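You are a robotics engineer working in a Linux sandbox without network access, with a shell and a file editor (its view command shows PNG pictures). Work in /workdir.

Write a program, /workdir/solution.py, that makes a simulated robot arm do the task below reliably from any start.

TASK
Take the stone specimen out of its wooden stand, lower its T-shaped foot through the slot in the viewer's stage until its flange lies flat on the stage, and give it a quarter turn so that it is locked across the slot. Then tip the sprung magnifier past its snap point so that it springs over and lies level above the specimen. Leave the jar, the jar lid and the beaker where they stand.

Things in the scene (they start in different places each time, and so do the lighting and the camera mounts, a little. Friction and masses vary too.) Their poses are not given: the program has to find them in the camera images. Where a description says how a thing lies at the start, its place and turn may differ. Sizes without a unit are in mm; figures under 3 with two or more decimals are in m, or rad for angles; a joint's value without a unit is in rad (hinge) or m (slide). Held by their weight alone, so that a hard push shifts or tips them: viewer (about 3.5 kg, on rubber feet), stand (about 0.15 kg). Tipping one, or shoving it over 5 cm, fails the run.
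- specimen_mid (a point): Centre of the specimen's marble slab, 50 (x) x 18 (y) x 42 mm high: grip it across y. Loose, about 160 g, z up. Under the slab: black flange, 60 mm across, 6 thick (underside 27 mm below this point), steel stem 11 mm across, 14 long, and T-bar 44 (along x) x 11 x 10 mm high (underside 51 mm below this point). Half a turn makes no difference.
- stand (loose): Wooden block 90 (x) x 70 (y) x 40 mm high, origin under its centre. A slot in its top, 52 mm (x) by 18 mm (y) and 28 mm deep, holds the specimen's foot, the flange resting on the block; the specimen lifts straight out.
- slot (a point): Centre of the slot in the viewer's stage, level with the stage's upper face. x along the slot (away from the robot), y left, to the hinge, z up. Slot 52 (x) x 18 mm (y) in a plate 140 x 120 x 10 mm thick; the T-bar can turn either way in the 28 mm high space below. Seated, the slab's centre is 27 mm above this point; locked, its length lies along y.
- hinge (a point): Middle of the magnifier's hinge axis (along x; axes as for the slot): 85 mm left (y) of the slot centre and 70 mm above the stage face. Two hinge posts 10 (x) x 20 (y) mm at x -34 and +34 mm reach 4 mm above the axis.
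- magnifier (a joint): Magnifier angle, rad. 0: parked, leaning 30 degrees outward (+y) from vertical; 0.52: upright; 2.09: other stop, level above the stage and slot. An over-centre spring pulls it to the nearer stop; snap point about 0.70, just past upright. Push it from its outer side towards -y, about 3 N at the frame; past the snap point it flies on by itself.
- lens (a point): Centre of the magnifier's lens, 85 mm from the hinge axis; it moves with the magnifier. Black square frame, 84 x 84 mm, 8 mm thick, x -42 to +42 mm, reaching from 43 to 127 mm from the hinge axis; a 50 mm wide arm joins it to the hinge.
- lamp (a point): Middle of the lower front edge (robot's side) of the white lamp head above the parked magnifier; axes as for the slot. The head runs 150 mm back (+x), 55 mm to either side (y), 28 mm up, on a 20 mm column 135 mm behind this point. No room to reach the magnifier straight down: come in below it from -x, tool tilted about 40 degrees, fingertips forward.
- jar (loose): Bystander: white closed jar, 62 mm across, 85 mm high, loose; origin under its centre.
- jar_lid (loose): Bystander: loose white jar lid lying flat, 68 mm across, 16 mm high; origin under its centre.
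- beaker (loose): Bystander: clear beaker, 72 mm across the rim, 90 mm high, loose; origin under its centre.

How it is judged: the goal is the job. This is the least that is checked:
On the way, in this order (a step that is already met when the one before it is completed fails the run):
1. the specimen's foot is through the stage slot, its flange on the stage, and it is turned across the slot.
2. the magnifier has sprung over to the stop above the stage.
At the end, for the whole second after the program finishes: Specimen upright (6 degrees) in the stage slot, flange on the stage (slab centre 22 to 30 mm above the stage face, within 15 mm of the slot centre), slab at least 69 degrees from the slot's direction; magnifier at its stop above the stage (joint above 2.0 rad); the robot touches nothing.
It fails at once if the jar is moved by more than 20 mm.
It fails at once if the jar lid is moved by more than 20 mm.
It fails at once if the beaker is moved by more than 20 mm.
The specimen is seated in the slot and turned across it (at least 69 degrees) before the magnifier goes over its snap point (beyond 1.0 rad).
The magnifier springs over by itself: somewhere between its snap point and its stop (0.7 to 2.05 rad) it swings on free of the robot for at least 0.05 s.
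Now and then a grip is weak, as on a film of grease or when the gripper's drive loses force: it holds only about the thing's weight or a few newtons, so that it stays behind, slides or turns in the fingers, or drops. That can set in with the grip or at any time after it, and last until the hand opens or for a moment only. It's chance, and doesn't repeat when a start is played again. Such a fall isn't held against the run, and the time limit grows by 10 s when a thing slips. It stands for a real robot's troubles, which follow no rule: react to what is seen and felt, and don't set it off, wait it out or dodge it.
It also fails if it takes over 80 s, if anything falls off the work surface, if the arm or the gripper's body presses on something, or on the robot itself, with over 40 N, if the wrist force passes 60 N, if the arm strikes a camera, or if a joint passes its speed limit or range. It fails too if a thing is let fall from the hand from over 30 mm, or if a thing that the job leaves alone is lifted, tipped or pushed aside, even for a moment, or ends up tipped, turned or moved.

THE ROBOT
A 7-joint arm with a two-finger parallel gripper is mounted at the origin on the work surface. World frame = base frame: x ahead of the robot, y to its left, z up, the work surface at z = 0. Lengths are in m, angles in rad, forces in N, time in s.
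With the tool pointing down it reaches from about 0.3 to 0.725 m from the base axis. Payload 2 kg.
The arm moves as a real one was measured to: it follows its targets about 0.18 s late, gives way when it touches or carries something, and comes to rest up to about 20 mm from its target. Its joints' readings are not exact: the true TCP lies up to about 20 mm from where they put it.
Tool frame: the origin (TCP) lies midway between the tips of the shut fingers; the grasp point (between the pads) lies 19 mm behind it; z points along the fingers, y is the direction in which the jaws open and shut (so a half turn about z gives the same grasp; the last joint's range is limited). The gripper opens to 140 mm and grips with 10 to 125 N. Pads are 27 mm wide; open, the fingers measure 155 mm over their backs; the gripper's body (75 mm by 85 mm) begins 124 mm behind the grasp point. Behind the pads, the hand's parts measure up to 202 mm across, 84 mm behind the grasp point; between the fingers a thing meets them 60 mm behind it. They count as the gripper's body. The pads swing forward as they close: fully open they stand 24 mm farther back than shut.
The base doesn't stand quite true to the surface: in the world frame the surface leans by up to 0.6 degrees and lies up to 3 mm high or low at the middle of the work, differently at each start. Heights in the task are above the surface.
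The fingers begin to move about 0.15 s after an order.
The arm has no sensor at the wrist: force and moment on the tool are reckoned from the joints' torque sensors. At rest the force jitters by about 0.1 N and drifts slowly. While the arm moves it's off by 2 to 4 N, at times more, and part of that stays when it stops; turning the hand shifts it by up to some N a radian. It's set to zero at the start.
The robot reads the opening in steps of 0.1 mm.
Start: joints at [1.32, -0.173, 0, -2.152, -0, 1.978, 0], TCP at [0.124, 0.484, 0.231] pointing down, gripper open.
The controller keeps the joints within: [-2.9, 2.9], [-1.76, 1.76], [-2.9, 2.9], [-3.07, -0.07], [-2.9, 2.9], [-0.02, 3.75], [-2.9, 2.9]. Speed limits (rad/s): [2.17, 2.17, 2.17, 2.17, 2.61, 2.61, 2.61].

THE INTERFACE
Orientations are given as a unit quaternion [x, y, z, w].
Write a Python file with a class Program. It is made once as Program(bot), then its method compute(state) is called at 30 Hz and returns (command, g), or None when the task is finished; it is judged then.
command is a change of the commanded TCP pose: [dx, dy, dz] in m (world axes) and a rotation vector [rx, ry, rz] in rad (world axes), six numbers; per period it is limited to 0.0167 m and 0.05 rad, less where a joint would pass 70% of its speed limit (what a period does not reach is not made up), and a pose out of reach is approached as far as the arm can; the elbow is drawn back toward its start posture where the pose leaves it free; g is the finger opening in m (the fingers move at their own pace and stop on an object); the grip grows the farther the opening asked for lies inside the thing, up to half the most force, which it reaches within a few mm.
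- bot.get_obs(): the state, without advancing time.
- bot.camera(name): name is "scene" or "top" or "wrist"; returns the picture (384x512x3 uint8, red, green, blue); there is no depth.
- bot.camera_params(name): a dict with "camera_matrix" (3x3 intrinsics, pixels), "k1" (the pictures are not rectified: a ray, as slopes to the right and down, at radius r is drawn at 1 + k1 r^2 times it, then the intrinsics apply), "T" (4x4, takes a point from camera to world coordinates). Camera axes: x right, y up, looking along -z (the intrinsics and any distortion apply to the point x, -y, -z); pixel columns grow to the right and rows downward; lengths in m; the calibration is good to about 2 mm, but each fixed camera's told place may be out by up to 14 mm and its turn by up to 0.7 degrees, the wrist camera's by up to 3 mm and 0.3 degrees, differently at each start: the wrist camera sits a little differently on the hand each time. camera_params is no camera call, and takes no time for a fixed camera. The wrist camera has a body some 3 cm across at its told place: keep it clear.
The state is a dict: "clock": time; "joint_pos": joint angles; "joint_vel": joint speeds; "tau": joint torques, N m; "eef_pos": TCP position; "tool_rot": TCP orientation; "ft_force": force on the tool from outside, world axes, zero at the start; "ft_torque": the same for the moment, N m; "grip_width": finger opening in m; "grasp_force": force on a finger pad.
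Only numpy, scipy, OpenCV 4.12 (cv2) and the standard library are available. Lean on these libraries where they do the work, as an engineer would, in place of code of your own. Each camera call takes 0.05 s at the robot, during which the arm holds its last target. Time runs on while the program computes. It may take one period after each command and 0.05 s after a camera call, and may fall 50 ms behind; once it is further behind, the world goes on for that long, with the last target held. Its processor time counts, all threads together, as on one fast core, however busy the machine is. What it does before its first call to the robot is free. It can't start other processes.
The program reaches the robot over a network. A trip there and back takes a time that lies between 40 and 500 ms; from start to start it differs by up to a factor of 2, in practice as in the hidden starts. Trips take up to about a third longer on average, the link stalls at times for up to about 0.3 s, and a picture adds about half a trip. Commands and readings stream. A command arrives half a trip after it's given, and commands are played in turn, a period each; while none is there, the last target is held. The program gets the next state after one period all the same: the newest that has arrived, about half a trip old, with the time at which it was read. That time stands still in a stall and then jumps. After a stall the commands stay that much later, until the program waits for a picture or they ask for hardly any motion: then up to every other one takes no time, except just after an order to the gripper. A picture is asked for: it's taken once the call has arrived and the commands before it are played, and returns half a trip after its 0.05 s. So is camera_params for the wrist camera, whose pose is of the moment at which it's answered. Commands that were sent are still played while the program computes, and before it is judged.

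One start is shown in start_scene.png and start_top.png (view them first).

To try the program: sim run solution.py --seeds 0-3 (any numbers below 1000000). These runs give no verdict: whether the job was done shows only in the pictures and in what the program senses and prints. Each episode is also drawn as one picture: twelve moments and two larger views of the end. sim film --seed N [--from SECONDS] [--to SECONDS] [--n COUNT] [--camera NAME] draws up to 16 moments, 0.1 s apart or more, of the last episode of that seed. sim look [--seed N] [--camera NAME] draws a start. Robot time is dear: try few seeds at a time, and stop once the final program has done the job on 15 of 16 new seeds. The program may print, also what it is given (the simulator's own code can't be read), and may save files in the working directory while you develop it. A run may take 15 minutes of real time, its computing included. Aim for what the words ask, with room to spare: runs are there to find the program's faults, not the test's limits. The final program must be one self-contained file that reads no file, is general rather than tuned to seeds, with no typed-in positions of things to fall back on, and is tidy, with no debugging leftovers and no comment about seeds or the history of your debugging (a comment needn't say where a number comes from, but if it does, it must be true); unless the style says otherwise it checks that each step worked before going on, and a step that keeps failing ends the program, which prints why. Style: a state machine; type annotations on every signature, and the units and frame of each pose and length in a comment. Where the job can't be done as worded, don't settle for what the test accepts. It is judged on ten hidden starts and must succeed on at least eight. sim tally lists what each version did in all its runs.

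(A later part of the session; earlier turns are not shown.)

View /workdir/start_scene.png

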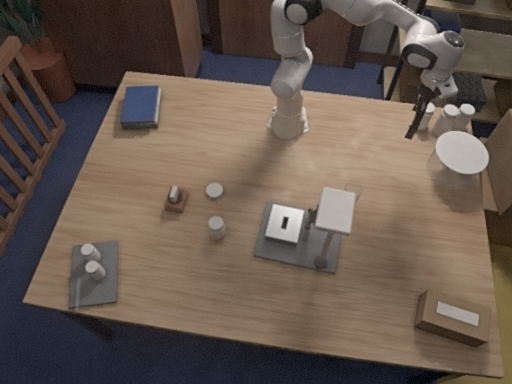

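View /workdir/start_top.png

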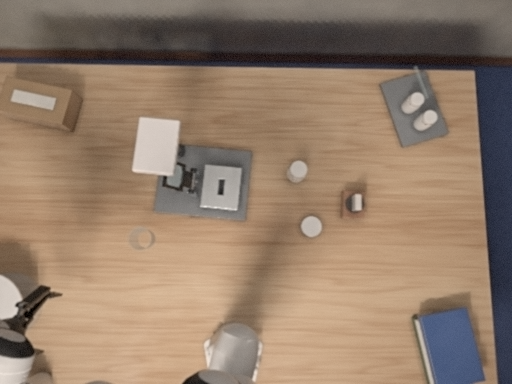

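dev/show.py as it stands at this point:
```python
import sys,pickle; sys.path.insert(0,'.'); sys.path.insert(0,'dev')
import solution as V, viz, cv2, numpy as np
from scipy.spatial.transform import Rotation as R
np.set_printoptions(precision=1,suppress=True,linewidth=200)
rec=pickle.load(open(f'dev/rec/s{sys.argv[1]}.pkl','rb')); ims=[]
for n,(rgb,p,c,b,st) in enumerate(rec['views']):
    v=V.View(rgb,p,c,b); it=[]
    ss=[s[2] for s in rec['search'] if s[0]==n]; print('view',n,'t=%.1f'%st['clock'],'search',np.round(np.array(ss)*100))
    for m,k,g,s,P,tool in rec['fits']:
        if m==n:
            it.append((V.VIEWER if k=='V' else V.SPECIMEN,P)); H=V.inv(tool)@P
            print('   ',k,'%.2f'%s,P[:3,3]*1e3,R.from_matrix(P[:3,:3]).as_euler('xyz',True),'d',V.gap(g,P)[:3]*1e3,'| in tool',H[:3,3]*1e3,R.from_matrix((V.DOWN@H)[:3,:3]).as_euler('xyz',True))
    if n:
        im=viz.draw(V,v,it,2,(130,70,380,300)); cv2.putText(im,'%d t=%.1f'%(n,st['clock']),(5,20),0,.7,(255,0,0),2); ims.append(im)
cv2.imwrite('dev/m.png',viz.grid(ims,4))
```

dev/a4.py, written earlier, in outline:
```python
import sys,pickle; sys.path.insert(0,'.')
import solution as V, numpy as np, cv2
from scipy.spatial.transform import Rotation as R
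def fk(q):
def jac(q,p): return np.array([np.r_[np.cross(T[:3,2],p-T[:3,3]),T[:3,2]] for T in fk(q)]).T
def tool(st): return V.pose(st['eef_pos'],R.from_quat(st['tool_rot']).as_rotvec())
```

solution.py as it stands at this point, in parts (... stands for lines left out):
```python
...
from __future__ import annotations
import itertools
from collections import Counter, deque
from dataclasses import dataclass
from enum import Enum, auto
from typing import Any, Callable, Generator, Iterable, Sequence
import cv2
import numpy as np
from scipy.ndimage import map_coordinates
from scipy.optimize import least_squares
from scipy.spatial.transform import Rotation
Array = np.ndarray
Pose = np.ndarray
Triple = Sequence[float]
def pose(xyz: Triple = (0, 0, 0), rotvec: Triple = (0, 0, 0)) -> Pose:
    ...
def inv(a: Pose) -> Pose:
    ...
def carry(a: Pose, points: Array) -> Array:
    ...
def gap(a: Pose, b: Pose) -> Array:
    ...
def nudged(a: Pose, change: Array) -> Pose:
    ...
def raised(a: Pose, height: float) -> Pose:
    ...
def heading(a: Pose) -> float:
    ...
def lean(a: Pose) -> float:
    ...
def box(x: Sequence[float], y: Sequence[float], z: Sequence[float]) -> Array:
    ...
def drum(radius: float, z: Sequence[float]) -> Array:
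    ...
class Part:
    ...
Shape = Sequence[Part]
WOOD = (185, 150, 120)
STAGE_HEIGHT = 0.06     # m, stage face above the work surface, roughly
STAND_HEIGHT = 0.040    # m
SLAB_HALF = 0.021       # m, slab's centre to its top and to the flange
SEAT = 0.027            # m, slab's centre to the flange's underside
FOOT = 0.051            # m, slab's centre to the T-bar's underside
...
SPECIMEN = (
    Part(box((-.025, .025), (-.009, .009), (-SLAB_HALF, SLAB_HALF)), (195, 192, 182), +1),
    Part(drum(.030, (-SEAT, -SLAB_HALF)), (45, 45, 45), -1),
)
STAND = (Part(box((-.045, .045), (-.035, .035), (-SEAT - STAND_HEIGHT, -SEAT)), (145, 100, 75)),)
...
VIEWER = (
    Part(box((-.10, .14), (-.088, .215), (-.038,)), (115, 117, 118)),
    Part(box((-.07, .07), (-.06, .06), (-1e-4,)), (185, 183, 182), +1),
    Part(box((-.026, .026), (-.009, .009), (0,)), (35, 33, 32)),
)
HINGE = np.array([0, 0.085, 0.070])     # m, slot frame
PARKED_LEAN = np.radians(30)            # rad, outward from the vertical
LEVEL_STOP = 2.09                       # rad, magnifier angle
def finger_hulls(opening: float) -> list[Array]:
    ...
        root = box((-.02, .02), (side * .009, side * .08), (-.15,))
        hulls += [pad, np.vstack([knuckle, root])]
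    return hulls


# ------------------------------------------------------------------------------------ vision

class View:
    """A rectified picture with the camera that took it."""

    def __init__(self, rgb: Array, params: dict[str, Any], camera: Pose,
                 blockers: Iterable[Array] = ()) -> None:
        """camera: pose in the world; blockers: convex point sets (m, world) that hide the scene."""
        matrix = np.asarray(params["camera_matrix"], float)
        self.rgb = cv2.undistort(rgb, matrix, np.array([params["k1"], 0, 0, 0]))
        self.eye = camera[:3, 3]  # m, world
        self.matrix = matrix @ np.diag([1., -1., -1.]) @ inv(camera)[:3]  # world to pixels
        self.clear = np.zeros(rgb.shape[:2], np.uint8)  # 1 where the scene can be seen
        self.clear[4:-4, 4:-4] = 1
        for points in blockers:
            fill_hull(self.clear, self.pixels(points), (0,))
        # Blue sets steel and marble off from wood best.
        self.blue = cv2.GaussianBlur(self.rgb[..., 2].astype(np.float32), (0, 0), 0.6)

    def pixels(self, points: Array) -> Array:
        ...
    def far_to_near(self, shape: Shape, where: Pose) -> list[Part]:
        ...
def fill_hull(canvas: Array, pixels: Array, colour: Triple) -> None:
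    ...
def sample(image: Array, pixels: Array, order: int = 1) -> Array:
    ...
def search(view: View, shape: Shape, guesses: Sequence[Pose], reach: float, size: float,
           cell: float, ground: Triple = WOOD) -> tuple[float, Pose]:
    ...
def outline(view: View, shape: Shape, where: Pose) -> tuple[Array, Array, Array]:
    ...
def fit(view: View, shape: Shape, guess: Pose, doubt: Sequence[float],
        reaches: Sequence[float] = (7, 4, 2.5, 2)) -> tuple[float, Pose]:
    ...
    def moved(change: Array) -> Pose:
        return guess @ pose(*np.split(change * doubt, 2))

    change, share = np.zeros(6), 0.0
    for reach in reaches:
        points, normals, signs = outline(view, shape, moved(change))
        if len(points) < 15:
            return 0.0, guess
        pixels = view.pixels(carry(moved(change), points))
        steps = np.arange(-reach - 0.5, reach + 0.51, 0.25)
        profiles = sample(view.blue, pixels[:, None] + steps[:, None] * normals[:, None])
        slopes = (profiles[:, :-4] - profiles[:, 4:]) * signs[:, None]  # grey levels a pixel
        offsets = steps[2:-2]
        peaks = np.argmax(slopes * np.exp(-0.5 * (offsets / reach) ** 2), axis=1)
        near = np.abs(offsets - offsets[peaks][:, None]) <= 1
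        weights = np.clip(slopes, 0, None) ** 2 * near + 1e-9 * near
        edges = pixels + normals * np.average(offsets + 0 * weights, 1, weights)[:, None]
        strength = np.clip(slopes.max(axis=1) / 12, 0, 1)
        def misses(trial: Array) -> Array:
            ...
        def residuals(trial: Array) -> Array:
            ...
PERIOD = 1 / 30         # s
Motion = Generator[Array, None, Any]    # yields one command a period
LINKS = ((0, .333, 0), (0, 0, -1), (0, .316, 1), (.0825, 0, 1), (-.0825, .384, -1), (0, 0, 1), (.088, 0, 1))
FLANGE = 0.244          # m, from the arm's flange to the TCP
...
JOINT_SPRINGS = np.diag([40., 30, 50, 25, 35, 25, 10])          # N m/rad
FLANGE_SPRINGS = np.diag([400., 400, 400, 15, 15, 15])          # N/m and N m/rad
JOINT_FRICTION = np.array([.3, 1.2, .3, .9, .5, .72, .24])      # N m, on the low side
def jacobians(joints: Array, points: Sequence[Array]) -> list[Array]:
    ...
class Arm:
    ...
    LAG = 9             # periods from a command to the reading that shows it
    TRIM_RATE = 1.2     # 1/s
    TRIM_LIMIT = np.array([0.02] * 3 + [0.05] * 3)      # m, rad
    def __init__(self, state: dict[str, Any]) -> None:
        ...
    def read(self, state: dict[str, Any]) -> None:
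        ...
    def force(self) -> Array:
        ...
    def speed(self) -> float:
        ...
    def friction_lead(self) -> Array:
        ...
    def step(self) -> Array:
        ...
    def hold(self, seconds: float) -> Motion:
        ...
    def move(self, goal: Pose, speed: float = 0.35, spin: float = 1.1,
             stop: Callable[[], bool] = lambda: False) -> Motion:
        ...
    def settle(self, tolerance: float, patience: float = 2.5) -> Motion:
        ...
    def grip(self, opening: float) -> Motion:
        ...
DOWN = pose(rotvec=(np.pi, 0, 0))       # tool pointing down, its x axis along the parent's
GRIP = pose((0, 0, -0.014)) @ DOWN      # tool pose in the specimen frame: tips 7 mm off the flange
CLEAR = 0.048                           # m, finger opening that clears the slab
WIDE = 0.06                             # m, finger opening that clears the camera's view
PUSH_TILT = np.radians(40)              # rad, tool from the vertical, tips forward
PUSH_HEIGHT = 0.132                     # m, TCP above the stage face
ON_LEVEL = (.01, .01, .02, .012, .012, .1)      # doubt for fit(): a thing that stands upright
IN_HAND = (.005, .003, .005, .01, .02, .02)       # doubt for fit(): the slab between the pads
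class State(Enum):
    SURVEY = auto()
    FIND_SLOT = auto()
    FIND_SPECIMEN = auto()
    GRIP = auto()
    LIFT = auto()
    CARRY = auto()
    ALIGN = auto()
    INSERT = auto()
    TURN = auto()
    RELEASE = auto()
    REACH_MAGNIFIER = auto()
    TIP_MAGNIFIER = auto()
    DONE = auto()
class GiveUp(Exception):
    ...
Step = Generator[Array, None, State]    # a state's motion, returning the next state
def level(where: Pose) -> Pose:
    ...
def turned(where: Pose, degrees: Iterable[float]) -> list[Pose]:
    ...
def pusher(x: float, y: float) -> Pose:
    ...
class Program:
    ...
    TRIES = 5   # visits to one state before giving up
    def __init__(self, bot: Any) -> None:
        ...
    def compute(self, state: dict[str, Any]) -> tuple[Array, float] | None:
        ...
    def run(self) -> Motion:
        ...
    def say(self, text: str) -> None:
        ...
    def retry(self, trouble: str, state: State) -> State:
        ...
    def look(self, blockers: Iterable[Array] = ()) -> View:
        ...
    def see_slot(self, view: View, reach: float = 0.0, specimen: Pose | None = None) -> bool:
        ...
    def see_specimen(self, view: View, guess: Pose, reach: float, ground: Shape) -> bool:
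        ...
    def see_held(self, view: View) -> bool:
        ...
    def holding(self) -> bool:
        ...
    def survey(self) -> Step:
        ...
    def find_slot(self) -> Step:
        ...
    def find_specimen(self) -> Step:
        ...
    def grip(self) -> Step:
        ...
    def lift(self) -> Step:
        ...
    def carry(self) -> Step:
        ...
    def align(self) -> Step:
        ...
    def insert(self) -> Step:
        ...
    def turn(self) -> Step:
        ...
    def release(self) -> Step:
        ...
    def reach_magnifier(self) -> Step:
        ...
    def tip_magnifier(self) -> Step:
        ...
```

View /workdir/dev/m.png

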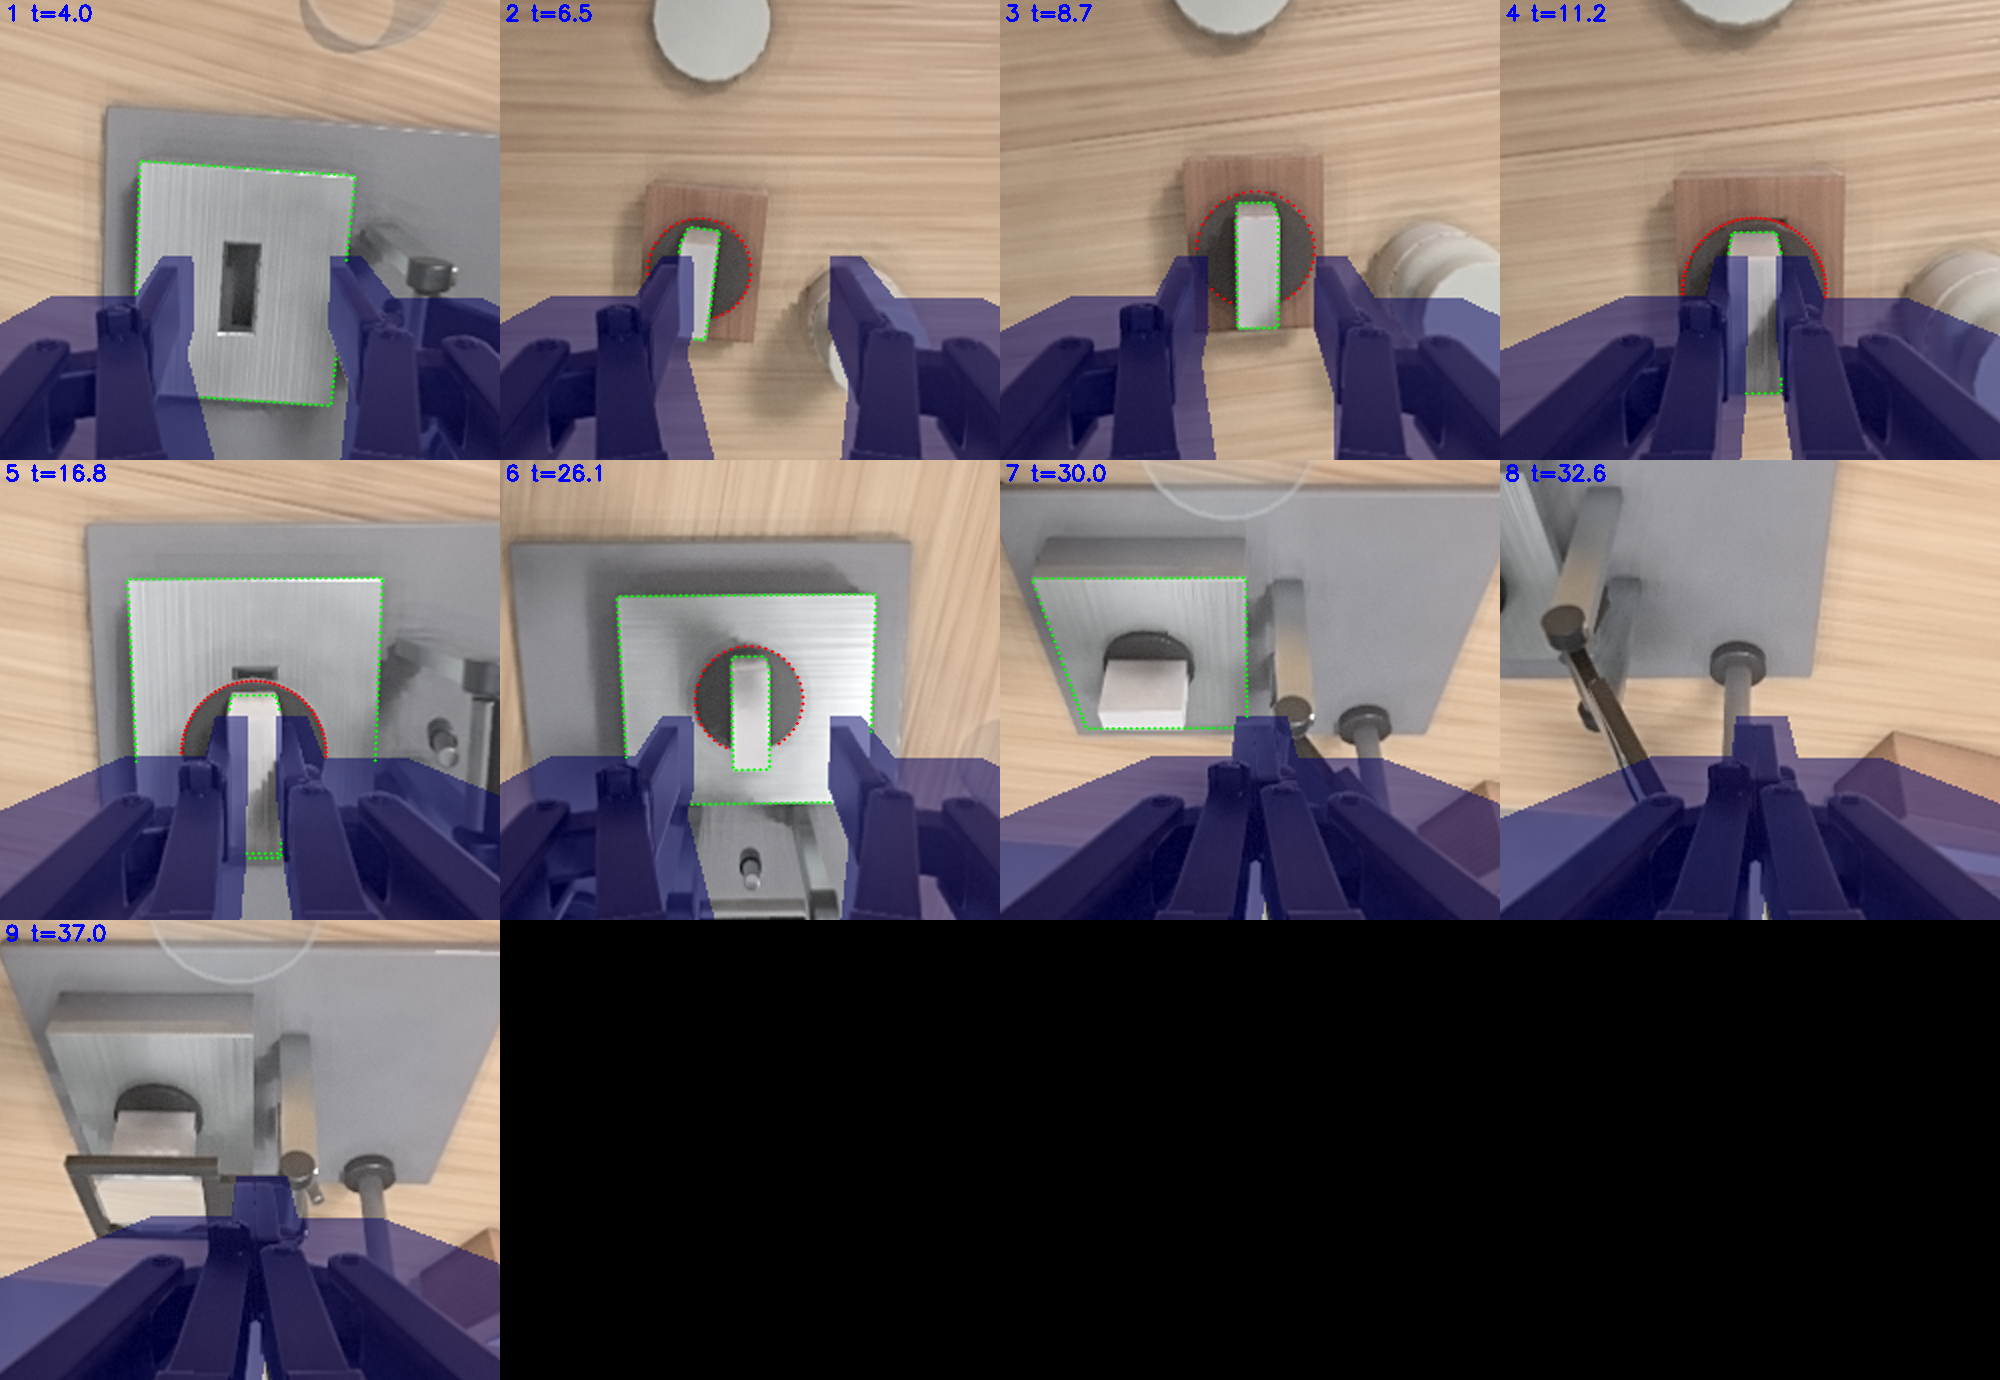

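```bash
cd /workdir; python3 dev/show.py 2; cat > dev/q.py <<'E'
import sys,pickle; sys.path.insert(0,'dev')
from a4 import *
np.set_printoptions(precision=2,suppress=True,linewidth=220,floatmode='fixed')
rec=pickle.load(open(f'dev/rec/s{sys.argv[1]}.pkl','rb'));a,b,k=float(sys.argv[2]),float(sys.argv[3]),int(sys.argv[4])
for st,ref,trim,g in [l for l in rec['log'] if a<=l[0]['clock']<=b][::k]:
    print('%.2f'%st['clock'],st['joint_pos'],st['eef_pos'],(V.gap(ref,tool(st))*1e3).round().astype(int),st['ft_force'],'vmax %.2f'%np.abs(st['joint_vel']).max())
E
python3 dev/q.py 2 28 45 10
```

View /workdir/pics/film_5_2.png

View /workdir/dev/m.png

```text
view 0 t=0.2 search [55. 82. 39. 33. 49. 43. 31. 43. 47. 42. 51.]
view 1 t=4.5 search [59.]
    V 1.00 [507.6 -59.5  57.8] [ -0.1   0.  -11.3] d [ 1.6  0.5 -2.2] | in tool [ 5.5 -7.9 99.5] [ 0.3  0.2 -1. ]
view 2 t=7.4 search [86.]
    S 0.98 [ 452.1 -463.    69.7] [ -1.   0. -21.] d [0.6 1.  2.7] | in tool [-10.   19.9  82.1] [-1.4  0.3 -6.7]
view 3 t=9.4 search [82.]
    S 0.94 [ 452.3 -461.6   67.9] [ -1.1  -0.2 -20.7] d [ 0.1 -0.1 -1.8] | in tool [-1.6 -2.6 39.3] [-0.2 -0.   0.2]
view 4 t=12.4 search []
    S 0.89 [ 454.9 -462.3   65.4] [ -0.9  -0.5 -21.2] d [ 2.7 -1.5 -1.8] | in tool [  3.    0.5 -12.2] [-0.1 -0.4 -0.4]
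view 5 t=18.3 search []
    S 0.81 [509.1 -58.9 125.5] [ -0.1  -0.5 -11.3] d [0.4 0.2 2.8] | in tool [  3.4   0.2 -15. ] [-0.1 -0.7 -0.3]
    V 1.00 [507.4 -59.2  55.1] [  0.   -0.1 -11.1] d [-0.3  0.3 -2.7] | in tool [ 2.   0.8 55.3] [-0.  -0.3 -0.1]
view 6 t=28.5 search [67. 41.]
    S 0.85 [505.4 -59.6  76.5] [-0.9  0.  77.2] d [ 0.6  1.1 -3.7] | in tool [ 4.   1.8 69.4] [-1.4 -0.8 -1.9]
    V 1.00 [505.1 -57.4  53. ] [  0.8  -0.1 -10.9] d [-0.3 -0.2 -2.1] | in tool [ 6.5  1.3 92.9] [  1.6  -0.6 -90. ]
view 7 t=34.6 search [54.]
    V 0.97 [499.2 -44.9  55.1] [  0.2  -0.5 -10.6] d [2.1 0.4 2. ] | in tool [-26.6  71.  146.9] [ -6.6  37.5 -12. ]
view 8 t=39.7 search []
view 9 t=44.2 search []
28.00 [-0.15 -0.06  0.03 -2.25 -0.02  2.18 -1.49] [ 0.51 -0.06  0.15] [ 2 -3  8 -7 -3  0] [ 0.63 -0.44 -0.50] vmax 0.07
28.76 [-0.15 -0.06  0.03 -2.25 -0.01  2.18 -1.49] [ 0.50 -0.06  0.14] [ 0 -1  3 -8 15 18] [ 2.28 -1.62  0.26] vmax 0.01
29.07 [-0.15 -0.06  0.02 -2.26  0.00  2.20 -1.49] [ 0.51 -0.06  0.14] [ 16  -4  -5 -66 101 232] [ 1.95 -1.57 -0.16] vmax 0.15
29.42 [-0.15 -0.16 -0.01 -2.38  0.09  2.31 -1.38] [ 0.50 -0.06  0.15] [ 32  -5 -10 -97 151 362] [ 0.07 -1.70  0.31] vmax 0.59
29.74 [-0.16 -0.35 -0.02 -2.61  0.22  2.47 -1.19] [ 0.48 -0.05  0.16] [  34   -5   -8 -104  156  380] [-0.16 -1.31  0.73] vmax 0.73
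30.09 [-0.17 -0.59  0.02 -2.86  0.34  2.65 -0.93] [ 0.46 -0.05  0.17] [ 31  -1  -7 -95 149 365] [ 0.93 -1.54 -1.37] vmax 0.85
30.43 [-0.27 -0.82  0.27 -3.03  0.68  2.73 -0.79] [ 0.44 -0.03  0.18] [ 27  12  -5 -72 127 345] [-1.04 -1.14  0.01] vmax 1.72
30.63 [-0.48 -0.96  0.57 -3.05  1.04  2.59 -0.89] [ 0.43 -0.03  0.18] [ 21  13  -3 -42 103 279] [-1.08 -2.23  0.02] vmax 1.69
31.08 [-0.84 -1.37  0.91 -3.06  1.37  2.18 -0.96] [ 0.42 -0.05  0.19] [ -3 -49   6 -68  75 180] [-0.41 -1.17  0.13] vmax 0.23
31.41 [-0.83 -1.38  0.93 -3.06  1.39  2.18 -0.96] [ 0.42 -0.04  0.19] [-10 -68   5 -67  69 186] [-0.77 -1.42 -0.35] vmax 0.19
31.76 [-0.75 -1.40  1.03 -3.01  1.42  2.18 -0.82] [0.43 0.01 0.19] [  5 -15   2 -62  79 203] [-1.54 -0.38 -0.23] vmax 0.34
32.08 [-0.74 -1.42  1.05 -3.00  1.42  2.18 -0.79] [0.44 0.02 0.19] [  8  -5   4 -67  74 205] [-1.77 -0.79 -1.54] vmax 0.03
32.42 [-0.74 -1.42  1.05 -3.00  1.43  2.18 -0.78] [0.44 0.02 0.19] [  9  -4   4 -59  70 201] [-1.95 -1.23 -1.38] vmax 0.03
32.76 [-0.73 -1.42  1.06 -3.00  1.44  2.18 -0.77] [0.44 0.03 0.19] [  8  -1   3 -52  68 197] [-2.44 -1.42 -0.20] vmax 0.05
33.09 [-0.71 -1.43  1.07 -3.01  1.45  2.18 -0.75] [0.44 0.03 0.19] [  6   2   0 -46  65 193] [-1.79 -1.24  0.40] vmax 0.05
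33.42 [-0.70 -1.44  1.07 -3.02  1.46  2.18 -0.74] [0.43 0.03 0.19] [  4   2  -1 -41  60 188] [-1.96 -1.58 -0.36] vmax 0.03
33.73 [-0.69 -1.45  1.07 -3.03  1.46  2.18 -0.74] [0.43 0.03 0.19] [  2   1  -1 -38  54 183] [-1.75 -1.75  0.36] vmax 0.03
34.08 [-0.68 -1.46  1.08 -3.04  1.47  2.18 -0.73] [0.43 0.03 0.19] [  1   0   0 -34  46 177] [-0.58 -1.99 -0.45] vmax 0.03
34.82 [-0.69 -1.55  1.11 -3.06  1.52  2.11 -0.72] [0.43 0.03 0.19] [ -1  -5   0 -26  28 171] [-2.00 -1.69 -1.66] vmax 0.19
35.15 [-0.69 -1.58  1.13 -3.06  1.53  2.09 -0.69] [0.43 0.03 0.19] [ -7 -65   2 -25  27 154] [-3.17 -4.11 -1.70] vmax 0.27
35.47 [-0.62 -1.60  1.21 -2.98  1.52  2.09 -0.52] [0.44 0.09 0.19] [ -2 -52   3 -15  29 158] [-1.32 -1.20 -0.16] vmax 0.63
35.82 [-0.57 -1.63  1.27 -2.90  1.51  2.09 -0.37] [0.44 0.15 0.19] [ -9   5   3 -23  26 168] [0.31 0.51 0.76] vmax 0.10
36.15 [-0.59 -1.63  1.28 -2.89  1.50  2.10 -0.37] [0.45 0.14 0.19] [-43   9   4 -28  23 156] [-4.00  0.46 -0.89] vmax 0.24
36.48 [-0.73 -1.53  1.30 -2.81  1.55  2.16 -0.44] [0.48 0.14 0.19] [-22   4   1 -27  25 140] [-2.88 -1.50  0.15] vmax 0.50
36.82 [-0.80 -1.38  1.30 -2.75  1.54  2.28 -0.49] [0.51 0.13 0.19] [  3  -3   2 -19  22 130] [-0.25 -1.30 -0.41] vmax 0.34
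37.15 [-0.77 -1.30  1.30 -2.75  1.49  2.37 -0.49] [0.51 0.13 0.19] [  4  -2   3 -43  18 141] [-0.15 -0.83 -0.40] vmax 0.26
37.48 [-0.74 -1.22  1.30 -2.75  1.45  2.46 -0.48] [0.51 0.13 0.19] [  3   1   2 -45  17 143] [ 0.02 -0.10  0.12] vmax 0.25
37.80 [-0.71 -1.14  1.29 -2.76  1.40  2.53 -0.45] [0.51 0.13 0.19] [  1   1   1 -41  19 140] [ 0.49 -0.97  1.17] vmax 0.23
38.15 [-0.69 -1.09  1.27 -2.76  1.37  2.57 -0.44] [0.50 0.13 0.19] [ -2   2  -1 -35  27 142] [-0.38 -1.54  0.28] vmax 0.17
38.48 [-0.66 -1.02  1.25 -2.76  1.32  2.63 -0.42] [0.50 0.13 0.19] [ -1   2   1 -36  26 142] [-1.17 -2.11 -0.05] vmax 0.25
38.81 [-0.63 -0.94  1.22 -2.77  1.25  2.70 -0.39] [0.50 0.13 0.19] [  0   1   1 -31  31 142] [-0.63 -0.59  0.06] vmax 0.22
39.15 [-0.59 -0.87  1.18 -2.78  1.18  2.75 -0.35] [0.50 0.13 0.19] [ -2   2  -1 -23  42 146] [-0.86 -0.26 -0.39] vmax 0.22
39.89 [-0.53 -0.77  1.12 -2.80  1.06  2.86 -0.28] [0.50 0.13 0.19] [  2   9   0 -22  30 143] [-1.92 -1.25 -2.24] vmax 0.08
40.20 [-0.50 -0.75  1.07 -2.82  1.02  2.86 -0.27] [0.50 0.12 0.19] [  0  21  -2 -17  44 142] [-0.71 -2.57 -0.77] vmax 0.28
40.53 [-0.44 -0.73  0.99 -2.87  1.00  2.92 -0.27] [0.50 0.10 0.19] [  0  19  -1  -6  26 117] [-2.33  1.78 -1.94] vmax 0.21
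40.90 [-0.39 -0.71  0.91 -2.90  0.99  2.93 -0.32] [0.49 0.09 0.19] [  0  28   0   2  27 130] [-3.26  4.48  0.34] vmax 0.21
41.22 [-0.37 -0.71  0.85 -2.92  0.99  2.93 -0.37] [0.49 0.07 0.19] [  1  28   1  -4  28 132] [-2.13  1.75  1.85] vmax 0.21
41.56 [-0.35 -0.71  0.77 -2.95  0.99  2.95 -0.44] [0.49 0.05 0.19] [  1  21   2  -6  25 127] [ 0.59  0.21 -0.47] vmax 0.23
41.90 [-0.34 -0.71  0.70 -2.97  1.00  2.95 -0.50] [0.48 0.02 0.19] [ -5  -2  -2  -8  32 121] [-2.57 -1.51 -0.79] vmax 0.12
42.23 [-0.34 -0.71  0.69 -2.98  1.00  2.95 -0.51] [0.48 0.02 0.18] [ -6  -4  -3  -9  33 122] [-2.43 -0.59 -0.53] vmax 0.01
42.57 [-0.34 -0.71  0.69 -2.97  1.00  2.95 -0.51] [0.48 0.02 0.19] [ 15  -7   0  -8  30 125] [-1.26 -1.38  0.95] vmax 0.01
42.90 [-0.32 -0.73  0.70 -2.99  1.00  2.93 -0.51] [0.47 0.03 0.18] [ 47 -12  -6  -4  44 137] [-1.70 -2.88  0.56] vmax 0.45
43.22 [-0.41 -1.03  0.92 -3.03  1.28  2.56 -0.55] [0.43 0.07 0.16] [  3  31 -29  83 112 164] [-2.16 -0.66 -4.21] vmax 1.48
43.56 [-0.52 -1.32  1.04 -3.06  1.36  2.40 -0.57] [0.43 0.04 0.19] [  8  -3   1 -16  31 120] [-0.81 -0.45  0.29] vmax 0.19
```

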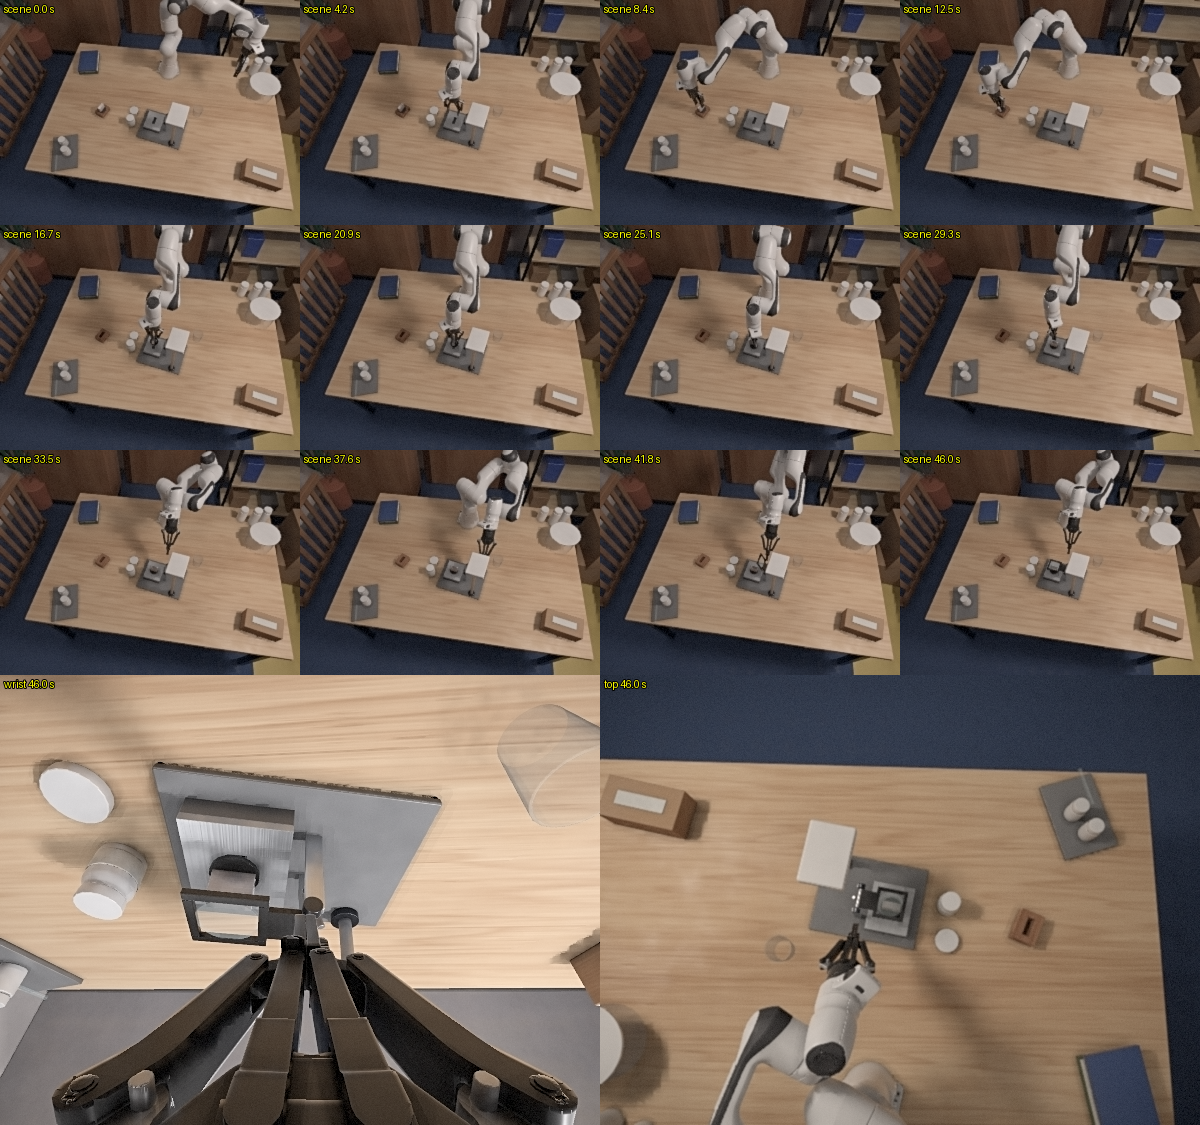

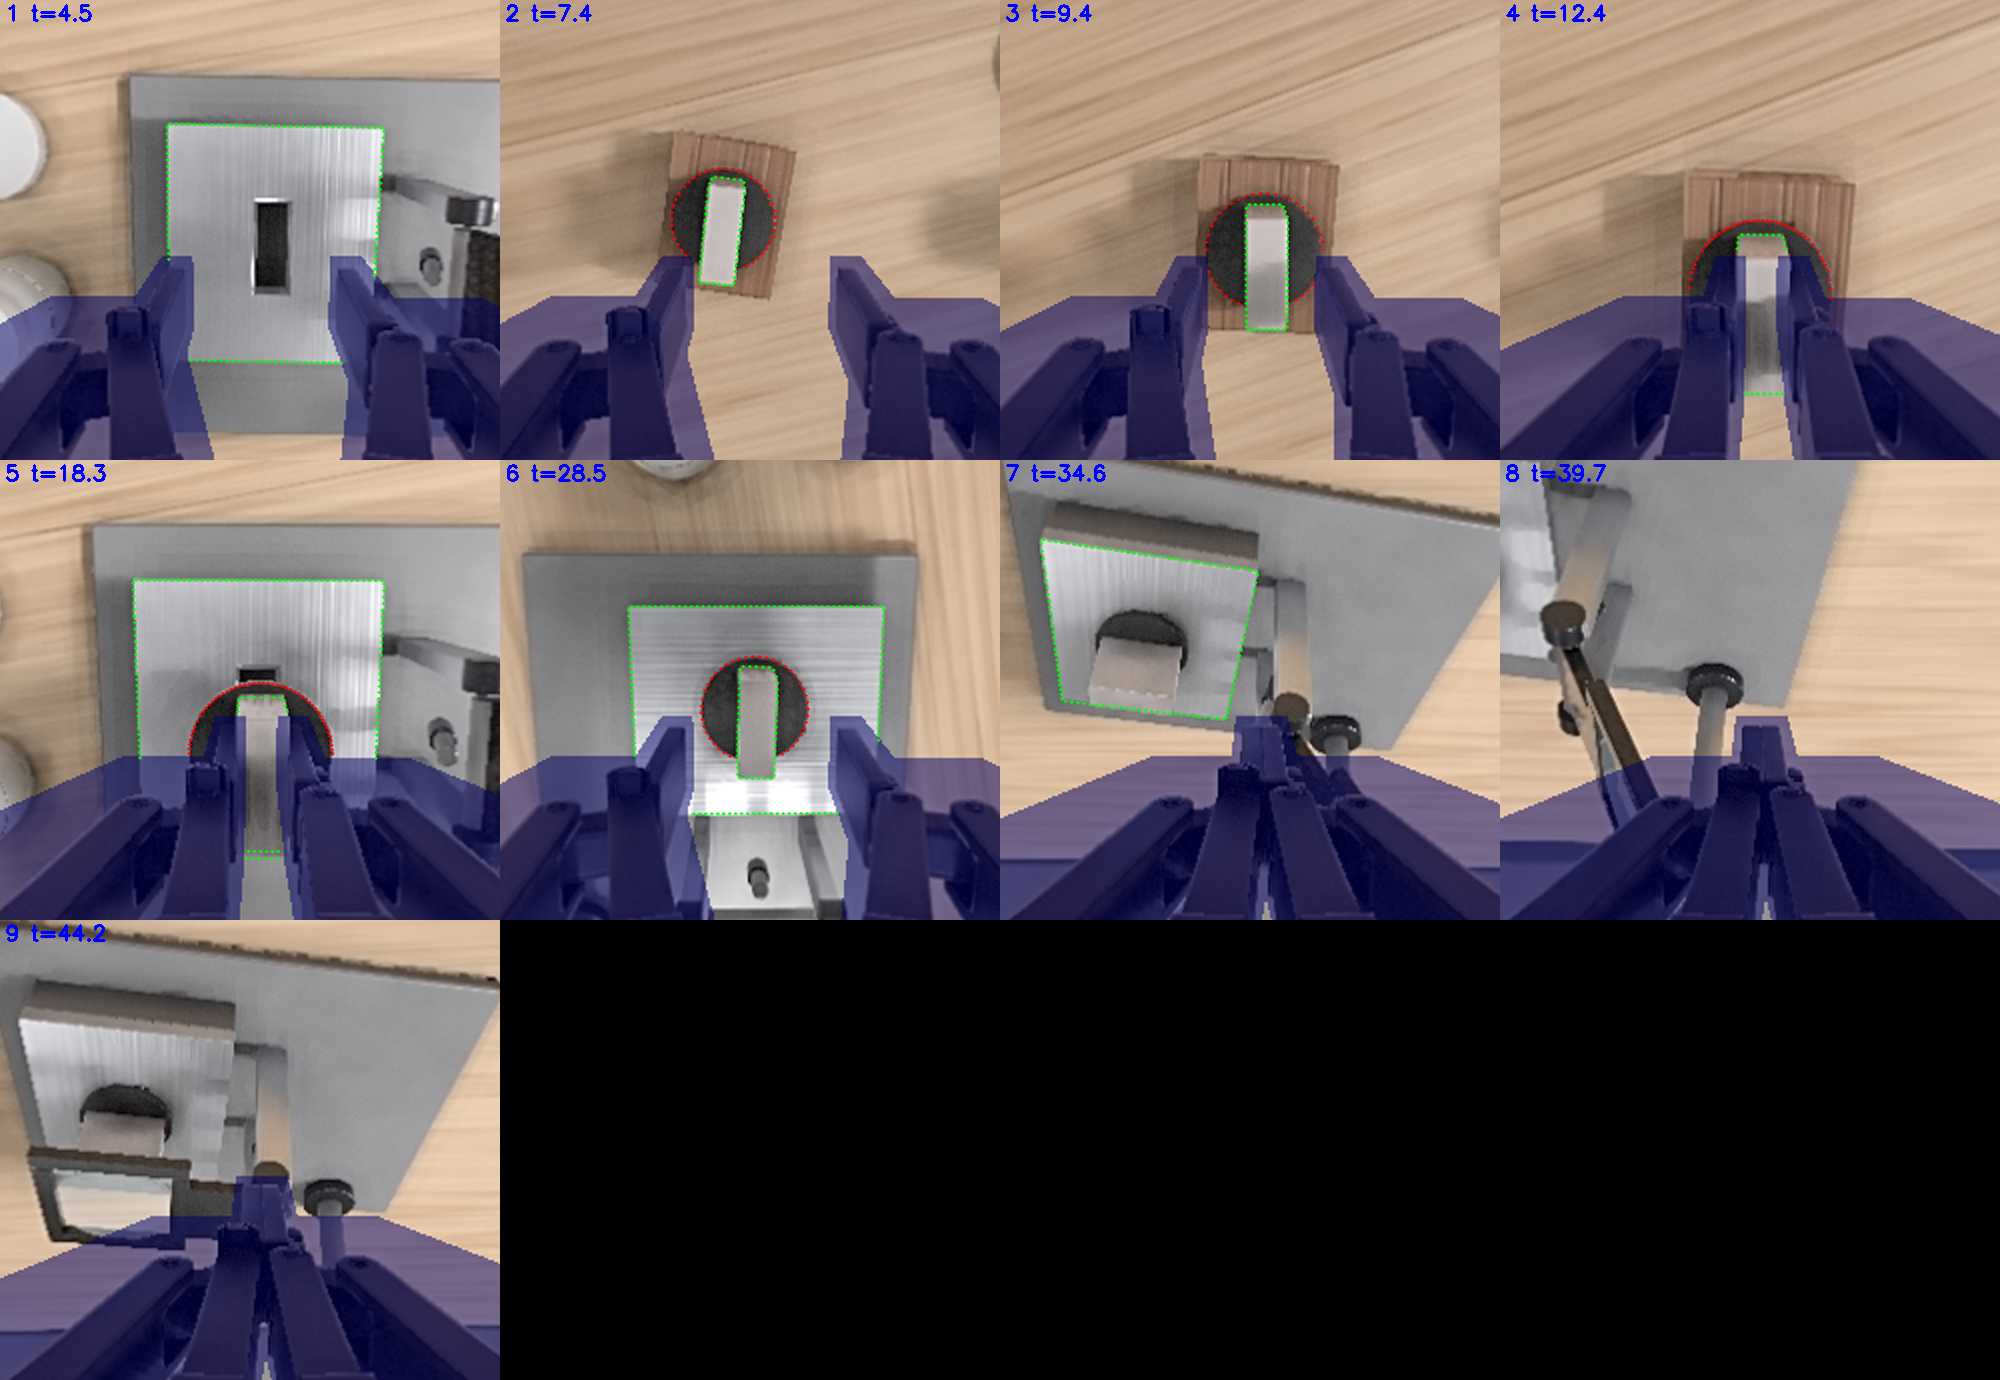

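```bash
cd /workdir; python3 - <<'E'
s=open('dev/vision.py').read()
s=s.replace('''        # Blue sets steel and marble off from wood best.
        self.blue = cv2.GaussianBlur(self.rgb[..., 2].astype(np.float32), (0, 0), 0.6)
''','''        self.smooth = cv2.GaussianBlur(self.rgb.astype(np.float32), (0, 0), 0.6)
''')
s=s.replace('''        profiles = sample(view.blue, pixels[:, None] + steps[:, None] * normals[:, None])
''','''        across = pixels[:, None] + steps[:, None] * normals[:, None]
        # Against wood, light things stand out best in blue and dark ones in red.
        profiles = np.where(signs[:, None] > 0, sample(view.smooth[..., 2], across),
                            sample(view.smooth[..., 0], across))
''')
s=s.replace("        edges = pixels + normals * np.average(offsets + 0 * weights, 1, weights)[:, None]\n","        shifts = (weights @ offsets) / weights.sum(axis=1) - BLOOM * signs\n        edges = pixels + normals * shifts[:, None]\n")
s=s.replace('''class View:
''','''BLOOM = 0.0     # pixels by which the lighter side of an edge spreads in the pictures


class View:
''')
open('dev/vision.py','w').write(s)
E
cat dev/vision.py dev/control.py > solution.py
cat > dev/a6.py <<'E'
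import sys,pickle; sys.path.insert(0,'.'); sys.path.insert(0,'dev')
import solution as V, viz, cv2, numpy as np
np.set_printoptions(precision=1,suppress=True,linewidth=200)
ims=[]
for sd in(0,1,2):
    rec=pickle.load(open(f'dev/rec/s{sd}.pkl','rb'))
    for b in(0,.1,.2,.3):
        V.BLOOM=b;out=[]
        for m,k,g,s,P,tool in rec['fits']:
            v=V.View(*rec['views'][m][:4]);s,P=V.fit(v,V.VIEWER if k=='V' else V.SPECIMEN,P,V.ON_LEVEL);out.append('%d%s %.2f z%.1f'%(m,k,s,P[2,3]*1e3))
        print(sd,b,' | '.join(out))
    v=V.View(*rec['views'][0][:4]);P=rec['search'][0][3]
    s,P=V.fit(v,V.VIEWER,P,(.01,.01,.002,.005,.005,.1),(4,3,2,2))
    lamp=(V.Part(V.box((-.018,.132),(.1,.21),(.237,.265)),(0,0,0),1),)
    ims.append(viz.draw(V,v,[(V.VIEWER,P),(lamp,P)],3,(30,40,330,260)))
cv2.imwrite('dev/m.png',viz.grid(ims,2))
E
python3 dev/a6.py
```

View /workdir/dev/m.png

```text
0 0 1V 1.00 z63.7 | 2S 1.00 z73.2 | 3S 1.00 z73.9 | 4S 0.91 z73.1 | 5S 0.91 z130.3 | 5V 0.97 z62.3 | 6S 0.90 z86.1 | 7S 0.88 z85.4 | 7V 1.00 z63.4 | 8V 0.65 z64.4
0 0.1 1V 1.00 z63.1 | 2S 1.00 z73.6 | 3S 1.00 z73.9 | 4S 0.92 z74.0 | 5S 0.91 z130.5 | 5V 0.97 z61.8 | 6S 0.90 z86.8 | 7S 0.88 z86.3 | 7V 1.00 z62.8 | 8V 0.67 z63.7
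0 0.2 1V 1.00 z62.5 | 2S 1.00 z73.8 | 3S 0.99 z73.9 | 4S 0.92 z74.6 | 5S 0.91 z130.7 | 5V 0.97 z61.3 | 6S 0.89 z87.4 | 7S 0.88 z86.8 | 7V 1.00 z62.3 | 8V 0.66 z62.9
0 0.3 1V 1.00 z61.9 | 2S 1.00 z74.0 | 3S 0.97 z73.8 | 4S 0.92 z75.1 | 5S 0.97 z130.8 | 5V 0.97 z60.9 | 6S 0.90 z88.1 | 7S 0.88 z86.9 | 7V 1.00 z61.8 | 8V 0.67 z62.3
1 0 1V 1.00 z60.5 | 2S 1.00 z72.7 | 3S 0.97 z71.3 | 4S 0.78 z71.5 | 5S 0.82 z127.3 | 5V 0.90 z58.0 | 6S 1.00 z78.1 | 6V 0.96 z54.0 | 7V 0.84 z62.9
1 0.1 1V 1.00 z59.9 | 2S 0.98 z73.4 | 3S 0.98 z71.2 | 4S 0.77 z72.8 | 5S 0.82 z127.8 | 5V 0.90 z57.6 | 6S 1.00 z78.3 | 6V 0.96 z53.4 | 7V 0.83 z62.2
1 0.2 1V 1.00 z59.3 | 2S 0.98 z74.1 | 3S 0.98 z71.1 | 4S 0.78 z73.9 | 5S 0.83 z128.2 | 5V 0.90 z57.1 | 6S 1.00 z78.5 | 6V 0.96 z52.9 | 7V 0.82 z61.6
1 0.3 1V 1.00 z58.6 | 2S 0.98 z75.3 | 3S 0.98 z70.9 | 4S 0.79 z74.4 | 5S 0.87 z128.7 | 5V 0.90 z56.6 | 6S 1.00 z78.7 | 6V 0.96 z52.3 | 7V 0.82 z61.0
2 0 1V 1.00 z57.8 | 2S 0.99 z69.6 | 3S 0.97 z67.2 | 4S 0.90 z65.2 | 5S 0.81 z126.3 | 5V 0.94 z55.2 | 6S 0.85 z76.3 | 6V 1.00 z53.0 | 7V 0.97 z54.9
2 0.1 1V 1.00 z57.2 | 2S 0.99 z69.8 | 3S 0.97 z67.5 | 4S 0.92 z65.9 | 5S 0.81 z126.9 | 5V 0.94 z54.7 | 6S 0.85 z77.2 | 6V 1.00 z52.4 | 7V 0.98 z54.4
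2 0.2 1V 1.00 z56.6 | 2S 0.99 z70.1 | 3S 0.97 z67.6 | 4S 0.92 z66.2 | 5S 0.81 z127.4 | 5V 0.94 z54.2 | 6S 0.86 z78.2 | 6V 1.00 z51.8 | 7V 0.97 z53.8
2 0.3 1V 1.00 z56.1 | 2S 0.99 z70.2 | 3S 0.97 z67.7 | 4S 0.93 z66.7 | 5S 0.87 z127.7 | 5V 0.94 z53.8 | 6S 0.86 z79.1 | 6V 1.00 z51.3 | 7V 0.96 z53.2
```

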